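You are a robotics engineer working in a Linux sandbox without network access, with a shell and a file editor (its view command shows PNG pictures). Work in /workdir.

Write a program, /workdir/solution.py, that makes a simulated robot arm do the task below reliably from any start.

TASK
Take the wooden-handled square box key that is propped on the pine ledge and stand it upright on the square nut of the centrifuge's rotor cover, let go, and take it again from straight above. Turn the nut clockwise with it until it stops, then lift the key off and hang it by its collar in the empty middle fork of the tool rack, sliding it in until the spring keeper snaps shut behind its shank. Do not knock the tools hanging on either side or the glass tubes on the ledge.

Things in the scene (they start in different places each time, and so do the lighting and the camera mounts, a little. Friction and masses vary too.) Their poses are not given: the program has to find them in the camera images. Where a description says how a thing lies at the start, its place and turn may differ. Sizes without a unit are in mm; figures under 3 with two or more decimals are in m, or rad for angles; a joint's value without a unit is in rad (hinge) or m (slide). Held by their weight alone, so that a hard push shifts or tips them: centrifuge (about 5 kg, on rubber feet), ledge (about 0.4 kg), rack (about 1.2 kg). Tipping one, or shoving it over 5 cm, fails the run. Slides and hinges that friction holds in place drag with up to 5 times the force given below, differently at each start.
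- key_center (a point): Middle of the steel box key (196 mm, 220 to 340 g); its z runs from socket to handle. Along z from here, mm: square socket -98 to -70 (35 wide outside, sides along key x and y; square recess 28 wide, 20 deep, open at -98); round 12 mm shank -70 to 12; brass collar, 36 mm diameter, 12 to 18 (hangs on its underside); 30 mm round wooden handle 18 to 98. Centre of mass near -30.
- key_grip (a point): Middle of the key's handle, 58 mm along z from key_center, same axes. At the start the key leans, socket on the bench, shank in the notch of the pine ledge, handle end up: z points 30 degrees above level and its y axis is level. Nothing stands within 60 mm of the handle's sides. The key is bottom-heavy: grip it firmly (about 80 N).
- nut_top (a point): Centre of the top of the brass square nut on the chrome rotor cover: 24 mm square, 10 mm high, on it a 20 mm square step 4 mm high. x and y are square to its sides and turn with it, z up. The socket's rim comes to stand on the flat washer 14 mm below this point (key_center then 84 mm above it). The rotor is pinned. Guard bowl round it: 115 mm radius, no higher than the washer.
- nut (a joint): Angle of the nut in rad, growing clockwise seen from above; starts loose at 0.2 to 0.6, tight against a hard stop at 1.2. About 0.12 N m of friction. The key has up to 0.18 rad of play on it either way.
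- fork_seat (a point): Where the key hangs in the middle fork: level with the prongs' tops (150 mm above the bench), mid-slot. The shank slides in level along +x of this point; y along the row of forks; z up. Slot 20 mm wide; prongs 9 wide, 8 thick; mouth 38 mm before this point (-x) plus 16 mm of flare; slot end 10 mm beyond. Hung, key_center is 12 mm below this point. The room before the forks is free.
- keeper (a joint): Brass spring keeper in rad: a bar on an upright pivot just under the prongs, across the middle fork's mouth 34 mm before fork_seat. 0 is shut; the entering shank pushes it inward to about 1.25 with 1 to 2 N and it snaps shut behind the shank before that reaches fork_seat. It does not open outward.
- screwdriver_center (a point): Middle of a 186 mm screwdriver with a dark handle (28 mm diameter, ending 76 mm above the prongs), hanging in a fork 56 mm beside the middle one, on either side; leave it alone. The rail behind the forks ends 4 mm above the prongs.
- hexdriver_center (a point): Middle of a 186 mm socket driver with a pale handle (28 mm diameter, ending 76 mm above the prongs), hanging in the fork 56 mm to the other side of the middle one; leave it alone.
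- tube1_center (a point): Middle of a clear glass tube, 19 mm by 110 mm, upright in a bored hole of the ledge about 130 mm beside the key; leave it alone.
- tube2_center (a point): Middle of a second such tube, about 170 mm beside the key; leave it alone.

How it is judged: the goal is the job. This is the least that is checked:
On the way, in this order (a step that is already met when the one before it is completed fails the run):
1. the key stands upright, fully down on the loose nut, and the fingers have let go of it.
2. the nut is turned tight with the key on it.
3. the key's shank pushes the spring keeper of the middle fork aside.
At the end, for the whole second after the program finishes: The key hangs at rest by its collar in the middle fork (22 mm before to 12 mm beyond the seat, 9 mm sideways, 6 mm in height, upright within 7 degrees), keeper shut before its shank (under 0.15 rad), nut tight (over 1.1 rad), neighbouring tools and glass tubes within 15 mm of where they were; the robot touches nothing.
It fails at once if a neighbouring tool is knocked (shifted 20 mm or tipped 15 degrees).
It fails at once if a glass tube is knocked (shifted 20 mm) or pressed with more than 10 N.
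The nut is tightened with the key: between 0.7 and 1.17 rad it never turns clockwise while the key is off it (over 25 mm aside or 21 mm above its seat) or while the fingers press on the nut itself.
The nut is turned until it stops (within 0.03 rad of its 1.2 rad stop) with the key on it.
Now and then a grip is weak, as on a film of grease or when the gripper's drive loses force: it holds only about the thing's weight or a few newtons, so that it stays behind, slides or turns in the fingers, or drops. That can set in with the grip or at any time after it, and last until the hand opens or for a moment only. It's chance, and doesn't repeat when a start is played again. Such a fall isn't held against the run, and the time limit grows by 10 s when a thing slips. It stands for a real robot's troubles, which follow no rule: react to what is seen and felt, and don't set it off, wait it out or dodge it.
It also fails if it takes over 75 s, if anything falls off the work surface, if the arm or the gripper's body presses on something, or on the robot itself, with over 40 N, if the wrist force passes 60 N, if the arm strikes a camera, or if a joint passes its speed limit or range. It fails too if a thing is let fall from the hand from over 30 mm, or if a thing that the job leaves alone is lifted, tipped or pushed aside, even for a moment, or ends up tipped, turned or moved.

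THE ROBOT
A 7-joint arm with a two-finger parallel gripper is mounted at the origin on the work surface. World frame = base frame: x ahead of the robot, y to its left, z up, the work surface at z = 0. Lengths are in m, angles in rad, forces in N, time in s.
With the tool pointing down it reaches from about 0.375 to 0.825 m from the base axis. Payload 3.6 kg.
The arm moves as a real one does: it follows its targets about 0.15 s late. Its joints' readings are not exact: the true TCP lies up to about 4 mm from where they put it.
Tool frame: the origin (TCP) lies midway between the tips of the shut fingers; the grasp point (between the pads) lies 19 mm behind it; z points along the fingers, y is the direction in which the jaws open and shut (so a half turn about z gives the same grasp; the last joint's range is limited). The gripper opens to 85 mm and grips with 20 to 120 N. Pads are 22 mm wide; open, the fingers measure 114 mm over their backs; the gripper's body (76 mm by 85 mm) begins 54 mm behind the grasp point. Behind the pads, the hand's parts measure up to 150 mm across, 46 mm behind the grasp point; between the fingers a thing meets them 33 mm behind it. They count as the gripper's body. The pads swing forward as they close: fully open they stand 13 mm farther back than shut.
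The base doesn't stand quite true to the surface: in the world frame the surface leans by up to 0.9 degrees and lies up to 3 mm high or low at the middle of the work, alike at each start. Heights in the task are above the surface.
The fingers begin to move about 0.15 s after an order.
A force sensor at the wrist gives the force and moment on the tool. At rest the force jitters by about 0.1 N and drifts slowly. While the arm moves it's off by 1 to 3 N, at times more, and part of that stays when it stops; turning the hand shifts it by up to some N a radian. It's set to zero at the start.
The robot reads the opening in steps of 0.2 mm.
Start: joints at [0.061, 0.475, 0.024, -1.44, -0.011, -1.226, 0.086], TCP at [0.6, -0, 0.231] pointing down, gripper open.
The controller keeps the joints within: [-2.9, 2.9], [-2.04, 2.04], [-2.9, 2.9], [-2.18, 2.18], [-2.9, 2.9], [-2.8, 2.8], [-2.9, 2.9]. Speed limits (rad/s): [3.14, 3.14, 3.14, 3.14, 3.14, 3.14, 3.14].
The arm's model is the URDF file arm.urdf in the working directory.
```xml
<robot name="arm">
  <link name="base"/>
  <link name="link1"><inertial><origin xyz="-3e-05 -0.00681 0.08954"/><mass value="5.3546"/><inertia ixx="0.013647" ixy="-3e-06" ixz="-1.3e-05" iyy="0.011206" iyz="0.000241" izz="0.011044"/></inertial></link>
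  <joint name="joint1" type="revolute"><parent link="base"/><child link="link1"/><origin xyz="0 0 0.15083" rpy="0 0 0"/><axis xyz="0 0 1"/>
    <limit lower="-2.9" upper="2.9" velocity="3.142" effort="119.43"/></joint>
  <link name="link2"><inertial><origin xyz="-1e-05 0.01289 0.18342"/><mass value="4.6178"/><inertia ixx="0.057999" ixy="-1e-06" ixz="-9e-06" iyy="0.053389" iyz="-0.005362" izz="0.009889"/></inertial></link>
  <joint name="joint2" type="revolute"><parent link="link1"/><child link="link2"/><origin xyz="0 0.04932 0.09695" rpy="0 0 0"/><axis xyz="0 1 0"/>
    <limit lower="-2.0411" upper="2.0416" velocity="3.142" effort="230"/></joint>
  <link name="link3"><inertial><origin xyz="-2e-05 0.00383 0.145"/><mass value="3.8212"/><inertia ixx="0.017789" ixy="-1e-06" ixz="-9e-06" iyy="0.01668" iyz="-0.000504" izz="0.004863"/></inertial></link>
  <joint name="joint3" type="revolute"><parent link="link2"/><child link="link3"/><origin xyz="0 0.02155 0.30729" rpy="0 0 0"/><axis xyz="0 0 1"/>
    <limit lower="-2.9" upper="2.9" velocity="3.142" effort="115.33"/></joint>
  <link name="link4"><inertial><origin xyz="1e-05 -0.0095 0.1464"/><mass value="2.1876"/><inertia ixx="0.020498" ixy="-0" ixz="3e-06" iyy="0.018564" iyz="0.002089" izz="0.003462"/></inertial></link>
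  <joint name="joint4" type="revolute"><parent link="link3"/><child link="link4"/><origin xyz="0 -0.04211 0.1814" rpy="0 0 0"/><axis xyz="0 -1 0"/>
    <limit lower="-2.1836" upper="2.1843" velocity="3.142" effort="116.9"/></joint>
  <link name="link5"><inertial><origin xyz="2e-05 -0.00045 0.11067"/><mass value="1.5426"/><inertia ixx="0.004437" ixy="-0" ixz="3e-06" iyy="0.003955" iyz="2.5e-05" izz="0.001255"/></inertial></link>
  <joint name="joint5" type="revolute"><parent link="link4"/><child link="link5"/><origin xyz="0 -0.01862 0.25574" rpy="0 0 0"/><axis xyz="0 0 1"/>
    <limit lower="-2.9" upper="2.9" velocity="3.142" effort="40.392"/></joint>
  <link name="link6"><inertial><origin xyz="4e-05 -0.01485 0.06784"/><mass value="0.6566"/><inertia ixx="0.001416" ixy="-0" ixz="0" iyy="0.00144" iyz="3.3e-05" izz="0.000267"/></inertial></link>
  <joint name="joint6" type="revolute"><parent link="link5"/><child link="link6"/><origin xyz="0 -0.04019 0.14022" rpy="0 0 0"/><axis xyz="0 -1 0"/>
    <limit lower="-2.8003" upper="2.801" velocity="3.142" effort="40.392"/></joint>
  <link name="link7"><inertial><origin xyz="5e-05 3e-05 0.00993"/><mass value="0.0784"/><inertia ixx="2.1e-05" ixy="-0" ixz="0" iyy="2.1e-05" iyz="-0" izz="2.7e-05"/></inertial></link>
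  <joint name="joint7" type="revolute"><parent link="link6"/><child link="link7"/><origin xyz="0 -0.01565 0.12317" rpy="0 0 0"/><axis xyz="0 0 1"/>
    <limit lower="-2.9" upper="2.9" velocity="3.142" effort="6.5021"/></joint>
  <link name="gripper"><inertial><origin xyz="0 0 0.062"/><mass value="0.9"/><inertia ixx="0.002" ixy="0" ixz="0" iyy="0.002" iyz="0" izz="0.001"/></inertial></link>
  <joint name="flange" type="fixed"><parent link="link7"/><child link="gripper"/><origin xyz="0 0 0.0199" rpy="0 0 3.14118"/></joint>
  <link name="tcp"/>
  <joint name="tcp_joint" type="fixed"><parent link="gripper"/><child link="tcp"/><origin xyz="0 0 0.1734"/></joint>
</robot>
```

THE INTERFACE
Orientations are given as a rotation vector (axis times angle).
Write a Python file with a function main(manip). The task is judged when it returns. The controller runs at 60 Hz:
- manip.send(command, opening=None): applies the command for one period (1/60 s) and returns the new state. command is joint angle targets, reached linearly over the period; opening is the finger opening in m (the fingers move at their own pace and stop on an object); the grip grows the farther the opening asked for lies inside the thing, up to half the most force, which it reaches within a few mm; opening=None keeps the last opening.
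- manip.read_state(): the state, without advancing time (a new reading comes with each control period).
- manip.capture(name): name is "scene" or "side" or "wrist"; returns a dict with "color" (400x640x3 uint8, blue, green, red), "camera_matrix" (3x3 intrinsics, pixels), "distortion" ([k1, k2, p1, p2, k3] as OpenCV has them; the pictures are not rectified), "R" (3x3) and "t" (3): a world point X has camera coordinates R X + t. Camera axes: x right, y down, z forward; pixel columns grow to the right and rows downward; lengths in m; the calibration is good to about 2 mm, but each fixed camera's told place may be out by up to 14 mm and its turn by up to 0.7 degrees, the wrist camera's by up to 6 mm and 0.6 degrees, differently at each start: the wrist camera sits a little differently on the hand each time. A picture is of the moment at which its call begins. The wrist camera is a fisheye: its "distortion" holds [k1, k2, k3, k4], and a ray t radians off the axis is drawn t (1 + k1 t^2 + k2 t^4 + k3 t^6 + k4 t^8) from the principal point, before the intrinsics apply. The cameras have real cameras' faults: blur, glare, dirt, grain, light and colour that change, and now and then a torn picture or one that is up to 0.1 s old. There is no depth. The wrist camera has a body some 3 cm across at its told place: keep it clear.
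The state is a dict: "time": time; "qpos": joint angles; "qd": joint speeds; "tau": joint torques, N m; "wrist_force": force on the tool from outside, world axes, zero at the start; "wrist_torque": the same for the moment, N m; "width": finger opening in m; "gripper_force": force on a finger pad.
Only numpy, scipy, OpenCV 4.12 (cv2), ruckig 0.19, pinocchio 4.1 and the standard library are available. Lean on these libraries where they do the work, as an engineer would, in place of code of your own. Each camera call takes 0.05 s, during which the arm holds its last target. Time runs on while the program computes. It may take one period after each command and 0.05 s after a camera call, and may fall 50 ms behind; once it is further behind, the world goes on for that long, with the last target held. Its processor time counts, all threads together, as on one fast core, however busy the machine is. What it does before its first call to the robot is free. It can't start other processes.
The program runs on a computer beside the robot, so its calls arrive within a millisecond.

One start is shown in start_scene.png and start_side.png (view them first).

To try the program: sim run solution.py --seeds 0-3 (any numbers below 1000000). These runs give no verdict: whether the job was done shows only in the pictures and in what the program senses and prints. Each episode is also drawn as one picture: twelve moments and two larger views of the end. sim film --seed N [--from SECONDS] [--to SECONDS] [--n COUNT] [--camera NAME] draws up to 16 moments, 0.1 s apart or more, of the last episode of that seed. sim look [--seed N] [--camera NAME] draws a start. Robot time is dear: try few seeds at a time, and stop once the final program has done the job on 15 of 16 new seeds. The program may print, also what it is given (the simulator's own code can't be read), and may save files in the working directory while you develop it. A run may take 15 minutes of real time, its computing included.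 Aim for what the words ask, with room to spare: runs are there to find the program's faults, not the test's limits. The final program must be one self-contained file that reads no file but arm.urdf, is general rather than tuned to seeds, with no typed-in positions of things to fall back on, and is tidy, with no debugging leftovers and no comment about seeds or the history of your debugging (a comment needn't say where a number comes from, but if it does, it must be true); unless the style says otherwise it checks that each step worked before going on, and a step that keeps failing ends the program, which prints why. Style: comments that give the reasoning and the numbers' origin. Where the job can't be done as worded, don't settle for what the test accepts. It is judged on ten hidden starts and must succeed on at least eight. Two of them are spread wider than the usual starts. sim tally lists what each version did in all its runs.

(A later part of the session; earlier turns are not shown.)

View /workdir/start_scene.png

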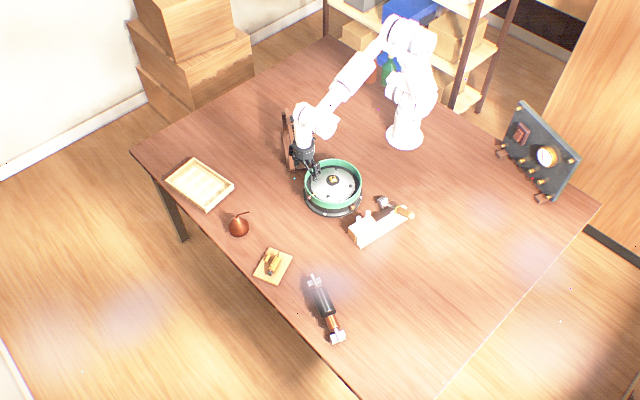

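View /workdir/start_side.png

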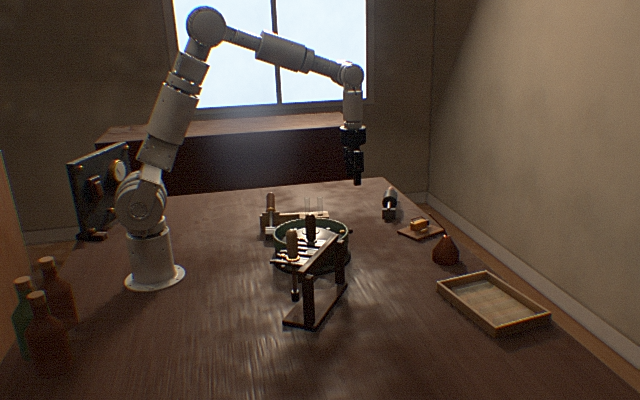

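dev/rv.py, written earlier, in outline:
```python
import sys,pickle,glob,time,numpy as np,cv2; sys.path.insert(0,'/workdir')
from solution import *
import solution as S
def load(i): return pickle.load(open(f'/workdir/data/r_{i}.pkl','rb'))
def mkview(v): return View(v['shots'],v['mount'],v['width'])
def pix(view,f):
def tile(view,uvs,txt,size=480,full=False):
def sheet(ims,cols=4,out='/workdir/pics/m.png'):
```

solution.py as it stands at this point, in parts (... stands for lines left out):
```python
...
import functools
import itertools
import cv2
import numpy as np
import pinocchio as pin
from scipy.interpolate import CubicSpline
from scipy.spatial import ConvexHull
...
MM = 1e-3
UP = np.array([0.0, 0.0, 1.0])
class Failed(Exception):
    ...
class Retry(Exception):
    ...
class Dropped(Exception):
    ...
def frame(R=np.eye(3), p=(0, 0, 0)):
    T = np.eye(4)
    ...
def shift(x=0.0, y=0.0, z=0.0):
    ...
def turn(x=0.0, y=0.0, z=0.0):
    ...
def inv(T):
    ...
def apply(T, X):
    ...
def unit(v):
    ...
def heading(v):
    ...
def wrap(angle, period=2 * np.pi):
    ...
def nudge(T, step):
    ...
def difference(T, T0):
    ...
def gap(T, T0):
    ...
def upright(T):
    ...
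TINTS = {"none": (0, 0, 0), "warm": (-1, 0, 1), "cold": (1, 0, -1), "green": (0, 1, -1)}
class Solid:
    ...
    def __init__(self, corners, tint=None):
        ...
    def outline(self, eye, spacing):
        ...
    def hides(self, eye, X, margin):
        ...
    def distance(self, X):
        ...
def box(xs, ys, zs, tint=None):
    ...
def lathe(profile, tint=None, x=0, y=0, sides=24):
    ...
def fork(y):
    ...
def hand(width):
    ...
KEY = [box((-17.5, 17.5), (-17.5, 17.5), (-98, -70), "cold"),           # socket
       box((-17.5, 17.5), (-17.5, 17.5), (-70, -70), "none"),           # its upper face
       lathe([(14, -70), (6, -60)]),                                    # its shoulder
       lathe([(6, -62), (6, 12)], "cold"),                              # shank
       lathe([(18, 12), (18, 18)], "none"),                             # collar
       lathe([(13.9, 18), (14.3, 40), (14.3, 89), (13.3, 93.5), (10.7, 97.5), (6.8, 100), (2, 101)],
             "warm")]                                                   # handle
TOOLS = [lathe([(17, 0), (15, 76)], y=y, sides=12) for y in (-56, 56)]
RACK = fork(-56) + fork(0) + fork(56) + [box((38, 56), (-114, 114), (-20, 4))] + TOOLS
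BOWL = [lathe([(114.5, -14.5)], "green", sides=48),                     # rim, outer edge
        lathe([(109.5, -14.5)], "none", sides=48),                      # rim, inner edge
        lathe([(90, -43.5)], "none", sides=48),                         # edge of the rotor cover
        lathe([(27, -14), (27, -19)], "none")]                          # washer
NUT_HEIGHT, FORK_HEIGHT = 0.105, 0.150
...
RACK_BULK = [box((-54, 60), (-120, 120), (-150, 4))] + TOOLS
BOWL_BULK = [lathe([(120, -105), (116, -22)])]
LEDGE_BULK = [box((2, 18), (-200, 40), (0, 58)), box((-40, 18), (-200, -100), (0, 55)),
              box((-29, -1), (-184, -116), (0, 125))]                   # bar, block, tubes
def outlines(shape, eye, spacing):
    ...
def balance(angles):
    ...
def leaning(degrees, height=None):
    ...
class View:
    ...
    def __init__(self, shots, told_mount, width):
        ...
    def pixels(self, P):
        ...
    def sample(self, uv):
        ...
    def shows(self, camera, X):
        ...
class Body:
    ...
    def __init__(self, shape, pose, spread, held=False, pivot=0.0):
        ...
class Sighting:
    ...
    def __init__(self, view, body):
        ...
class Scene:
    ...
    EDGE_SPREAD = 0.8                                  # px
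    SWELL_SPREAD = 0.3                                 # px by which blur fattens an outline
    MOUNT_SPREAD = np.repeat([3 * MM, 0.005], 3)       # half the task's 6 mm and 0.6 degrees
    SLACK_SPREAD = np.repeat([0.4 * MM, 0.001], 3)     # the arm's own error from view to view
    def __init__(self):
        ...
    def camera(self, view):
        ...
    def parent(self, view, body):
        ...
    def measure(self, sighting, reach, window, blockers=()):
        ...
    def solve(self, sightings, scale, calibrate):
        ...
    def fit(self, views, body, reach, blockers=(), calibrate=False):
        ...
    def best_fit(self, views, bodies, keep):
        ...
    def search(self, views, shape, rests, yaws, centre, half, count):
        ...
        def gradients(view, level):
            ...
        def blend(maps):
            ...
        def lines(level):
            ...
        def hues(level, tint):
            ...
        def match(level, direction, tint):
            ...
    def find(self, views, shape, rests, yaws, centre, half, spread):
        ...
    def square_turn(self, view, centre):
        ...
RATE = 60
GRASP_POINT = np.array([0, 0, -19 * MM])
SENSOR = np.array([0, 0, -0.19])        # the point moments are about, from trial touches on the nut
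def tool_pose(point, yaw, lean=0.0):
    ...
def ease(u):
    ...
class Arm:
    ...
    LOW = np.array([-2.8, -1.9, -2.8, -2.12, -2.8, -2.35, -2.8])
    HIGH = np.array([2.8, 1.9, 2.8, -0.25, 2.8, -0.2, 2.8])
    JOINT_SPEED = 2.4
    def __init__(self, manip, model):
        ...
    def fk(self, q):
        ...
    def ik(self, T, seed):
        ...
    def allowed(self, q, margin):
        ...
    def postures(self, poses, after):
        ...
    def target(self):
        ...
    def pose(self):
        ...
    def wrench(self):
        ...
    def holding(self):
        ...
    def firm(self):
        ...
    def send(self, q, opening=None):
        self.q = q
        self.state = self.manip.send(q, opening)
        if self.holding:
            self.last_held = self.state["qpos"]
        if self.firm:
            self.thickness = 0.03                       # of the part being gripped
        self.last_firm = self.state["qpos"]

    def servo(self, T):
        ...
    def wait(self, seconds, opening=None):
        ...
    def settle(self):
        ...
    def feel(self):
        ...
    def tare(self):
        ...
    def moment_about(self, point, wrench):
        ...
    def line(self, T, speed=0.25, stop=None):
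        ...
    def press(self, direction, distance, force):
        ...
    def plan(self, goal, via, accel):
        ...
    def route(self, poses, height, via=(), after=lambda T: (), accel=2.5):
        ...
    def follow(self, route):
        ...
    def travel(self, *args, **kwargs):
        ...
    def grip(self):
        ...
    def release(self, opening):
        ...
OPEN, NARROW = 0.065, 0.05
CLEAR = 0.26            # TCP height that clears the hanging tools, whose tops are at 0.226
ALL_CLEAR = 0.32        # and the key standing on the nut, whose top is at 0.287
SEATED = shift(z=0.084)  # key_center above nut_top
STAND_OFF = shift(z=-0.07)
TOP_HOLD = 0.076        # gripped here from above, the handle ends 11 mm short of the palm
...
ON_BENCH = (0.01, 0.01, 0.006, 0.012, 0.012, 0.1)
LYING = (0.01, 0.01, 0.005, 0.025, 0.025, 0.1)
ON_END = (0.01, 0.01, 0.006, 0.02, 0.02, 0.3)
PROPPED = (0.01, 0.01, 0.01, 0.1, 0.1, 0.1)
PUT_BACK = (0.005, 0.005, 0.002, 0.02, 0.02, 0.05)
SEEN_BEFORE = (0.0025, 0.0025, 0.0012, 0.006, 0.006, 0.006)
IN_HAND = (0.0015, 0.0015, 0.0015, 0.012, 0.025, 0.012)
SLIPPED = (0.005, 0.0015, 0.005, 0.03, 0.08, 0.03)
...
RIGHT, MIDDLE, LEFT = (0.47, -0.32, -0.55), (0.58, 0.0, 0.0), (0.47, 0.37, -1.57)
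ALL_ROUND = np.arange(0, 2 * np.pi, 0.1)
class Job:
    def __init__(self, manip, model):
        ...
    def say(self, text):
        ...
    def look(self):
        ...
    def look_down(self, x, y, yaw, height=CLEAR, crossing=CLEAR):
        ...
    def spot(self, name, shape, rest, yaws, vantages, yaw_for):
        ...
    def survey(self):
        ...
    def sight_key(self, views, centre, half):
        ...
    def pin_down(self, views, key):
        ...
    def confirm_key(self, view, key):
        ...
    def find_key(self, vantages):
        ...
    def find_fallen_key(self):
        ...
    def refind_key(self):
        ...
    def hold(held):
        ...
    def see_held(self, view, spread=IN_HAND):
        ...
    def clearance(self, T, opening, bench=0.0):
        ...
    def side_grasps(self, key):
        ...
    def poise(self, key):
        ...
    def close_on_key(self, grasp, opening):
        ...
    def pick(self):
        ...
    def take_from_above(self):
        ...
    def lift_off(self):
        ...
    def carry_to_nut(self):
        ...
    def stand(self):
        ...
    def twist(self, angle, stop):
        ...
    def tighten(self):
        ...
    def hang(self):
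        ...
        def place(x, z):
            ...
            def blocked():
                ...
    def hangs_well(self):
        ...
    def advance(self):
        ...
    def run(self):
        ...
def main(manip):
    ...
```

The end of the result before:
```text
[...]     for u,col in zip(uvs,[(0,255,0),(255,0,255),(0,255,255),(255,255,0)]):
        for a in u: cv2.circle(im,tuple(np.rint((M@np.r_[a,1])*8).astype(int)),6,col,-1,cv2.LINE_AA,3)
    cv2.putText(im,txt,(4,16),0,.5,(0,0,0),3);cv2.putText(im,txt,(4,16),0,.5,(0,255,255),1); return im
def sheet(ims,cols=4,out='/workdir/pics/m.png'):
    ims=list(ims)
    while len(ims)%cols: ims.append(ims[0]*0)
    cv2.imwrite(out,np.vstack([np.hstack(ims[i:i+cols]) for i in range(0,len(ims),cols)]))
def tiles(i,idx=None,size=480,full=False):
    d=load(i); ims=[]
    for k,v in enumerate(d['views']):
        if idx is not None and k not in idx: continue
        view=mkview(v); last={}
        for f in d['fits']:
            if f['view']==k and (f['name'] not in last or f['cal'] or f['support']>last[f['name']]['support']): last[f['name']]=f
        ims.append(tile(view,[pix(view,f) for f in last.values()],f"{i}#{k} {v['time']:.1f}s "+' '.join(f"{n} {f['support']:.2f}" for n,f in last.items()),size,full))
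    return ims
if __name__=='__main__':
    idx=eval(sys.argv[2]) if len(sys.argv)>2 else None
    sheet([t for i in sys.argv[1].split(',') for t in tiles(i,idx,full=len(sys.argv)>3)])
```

```bash
cd /workdir && python3 - <<'E'
s=open('solution.py').read()
a='''        if self.firm:
            self.thickness = 0.03                       # of the part being gripped
        self.last_firm = self.state["qpos"]
'''
b='''        if self.firm:
            self.last_firm = self.state["qpos"]
'''
assert a in s; open('solution.py','w').write(s.replace(a,b))
E
cd dev && cat > kp.py <<'E'
from rv import *
ims=[]
for p in sorted(glob.glob('/workdir/data/r_*.pkl')):
    d=pickle.load(open(p,'rb'))
    if 'fits' not in d or not d['fits']: continue
    k=len(d['views'])-1
    f=[f for f in d['fits'] if f['view']==k and f['name']=='rack']
    if not f: continue
    f=f[-1]; view=mkview(d['views'][k]); view.slack=f['slack']; sc=Scene(); sc.mount=f['mount']
    x,y=np.mgrid[-65:15:.4,-40:40:.4]*MM
    im=view.sample(view.pixels(apply(inv(sc.camera(view))@f['pose'],np.dstack([x,y,0*x-0.010]))))
    im=(np.clip(im/np.percentile(im,99),0,1)**.8*255).astype(np.uint8)
    im=cv2.resize(im,(300,300)); cv2.putText(im,p[-9:-4],(4,16),0,.5,(0,255,255),1); ims.append(im)
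print(len(ims)); sheet(ims,6)
E
python3 kp.py
```

View /workdir/pics/m.png

```text
14
```

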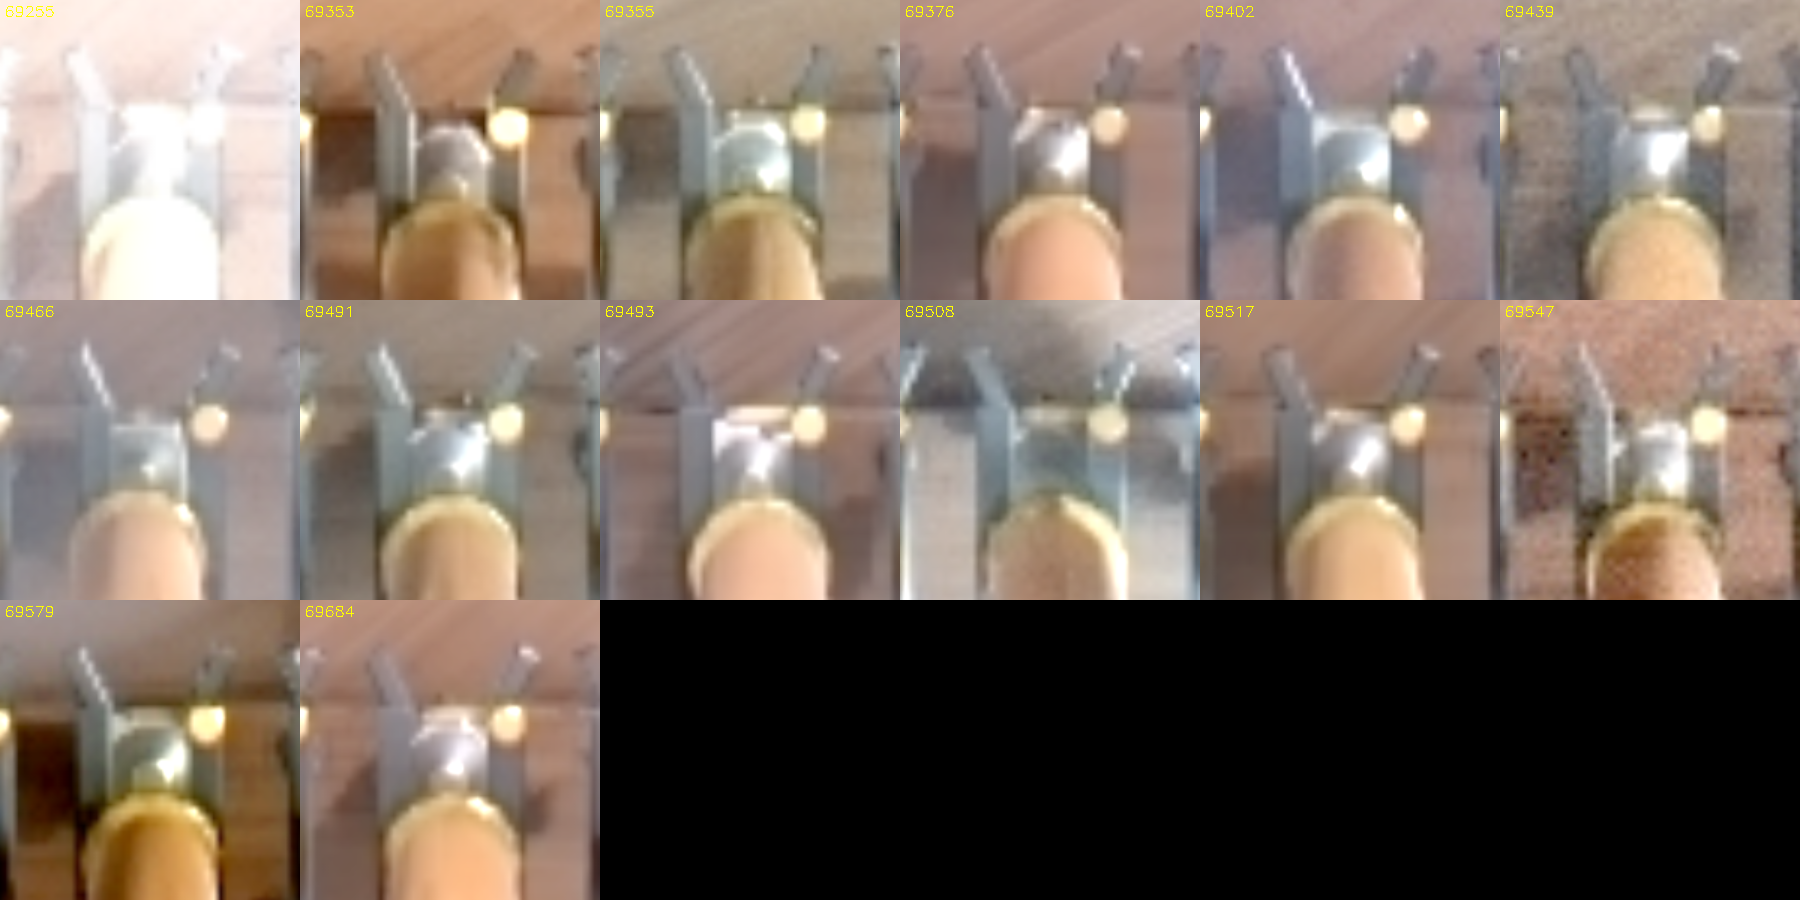

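```bash
cd /workdir/dev && cat > t9.py <<'E'
from rv import *
d=load(69618)
class M:
    def read_state(s): return d['log'][-1]
    def capture(s,n): return None
j=Job.__new__(Job); j.arm=Arm(M(),pin.buildModelFromUrdf('/workdir/arm.urdf')); j.told_mount=d['views'][0]['mount']
best=lambda n,k: max([f for f in d['fits'] if f['name']==n and f['view']==k],key=lambda f:f['support'])['pose']
j.rack=[f for f in d['fits'] if f['name']=='rack' and f['cal']][-1]['pose']; j.nut=[f for f in d['fits'] if f['name']=='bowl' and f['cal']][-1]['pose']; j.ledge=None
key=best('key',len(d['views'])-1); print(key, (inv(j.rack)@key), j.told_mount,sep='\n')
axis=key[:3,2]; pitch=np.arcsin(axis[2]); bench=min(key[2,3]-leaning(np.degrees(pitch))[2,3],.008); print(bench)
for slant,hold in [(50,.052),(65,.052),(70,-.022),(80,.052),(85,-.022),(100,-.022)]:
    c=tool_pose(apply(key,(0,0,hold)),heading(-axis),np.pi/2-np.radians(slant)-pitch); T=c@shift(z=.007-.019)
    print(slant,hold,[round(j.clearance(P,NARROW,bench),3) for P in (T,T@STAND_OFF)], j.arm.route([T@STAND_OFF],CLEAR) is not None)
print(len(list(j.side_grasps(key))))
E
python3 t9.py
```

```text
[[-0.014  0.969 -0.248  0.521]
 [ 0.026 -0.248 -0.968 -0.259]
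 [-1.    -0.02  -0.021  0.018]
 [ 0.     0.     0.     1.   ]]
[[-0.037  0.91   0.413 -0.077]
 [ 0.016  0.413 -0.91   0.079]
 [-0.999 -0.027 -0.03  -0.133]
 [ 0.     0.     0.     1.   ]]
[[ 0.001 -0.965 -0.264  0.067]
 [ 1.     0.001  0.    -0.021]
 [-0.    -0.264  0.965 -0.142]
 [ 0.     0.     0.     1.   ]]
-0.0011014577942005978
50 0.052 [np.float64(-0.072), np.float64(-0.07)] True
65 0.052 [np.float64(-0.067), np.float64(-0.053)] True
70 -0.022 [np.float64(-0.034), np.float64(-0.045)] True
80 0.052 [np.float64(-0.061), np.float64(-0.044)] True
85 -0.022 [np.float64(-0.029), np.float64(-0.032)] True
100 -0.022 [np.float64(-0.022), np.float64(-0.013)] True
0
```

View /workdir/start_side.png

```bash
cd /workdir/dev && python3 - <<'E'
from rv import *
d=load(69618); ims=[]
rack=[f for f in d['fits'] if f['name']=='rack' and f['cal']][-1]
for k in (1,len(d['views'])-2,len(d['views'])-1, len(d['views'])-3):
    view=mkview(d['views'][k]); sc=Scene(); sc.mount=d['fits'][-1]['mount']
    im=cv2.resize(view.image.astype(np.uint8),None,fx=1.5,fy=1.5)
    for x in (-50,-25,0,25,50,75):
        for y in (-120,-60,0,60,120):
            u=view.pixels(apply(inv(sc.camera(view))@rack['pose'],np.array([x,y,-150])*MM))*1.5
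            cv2.circle(im,tuple(int(a) for a in u),2,(0,255,0) if x else (0,0,255),-1)
    ims.append(im)
sheet(ims,2)
E
```

View /workdir/pics/m.png

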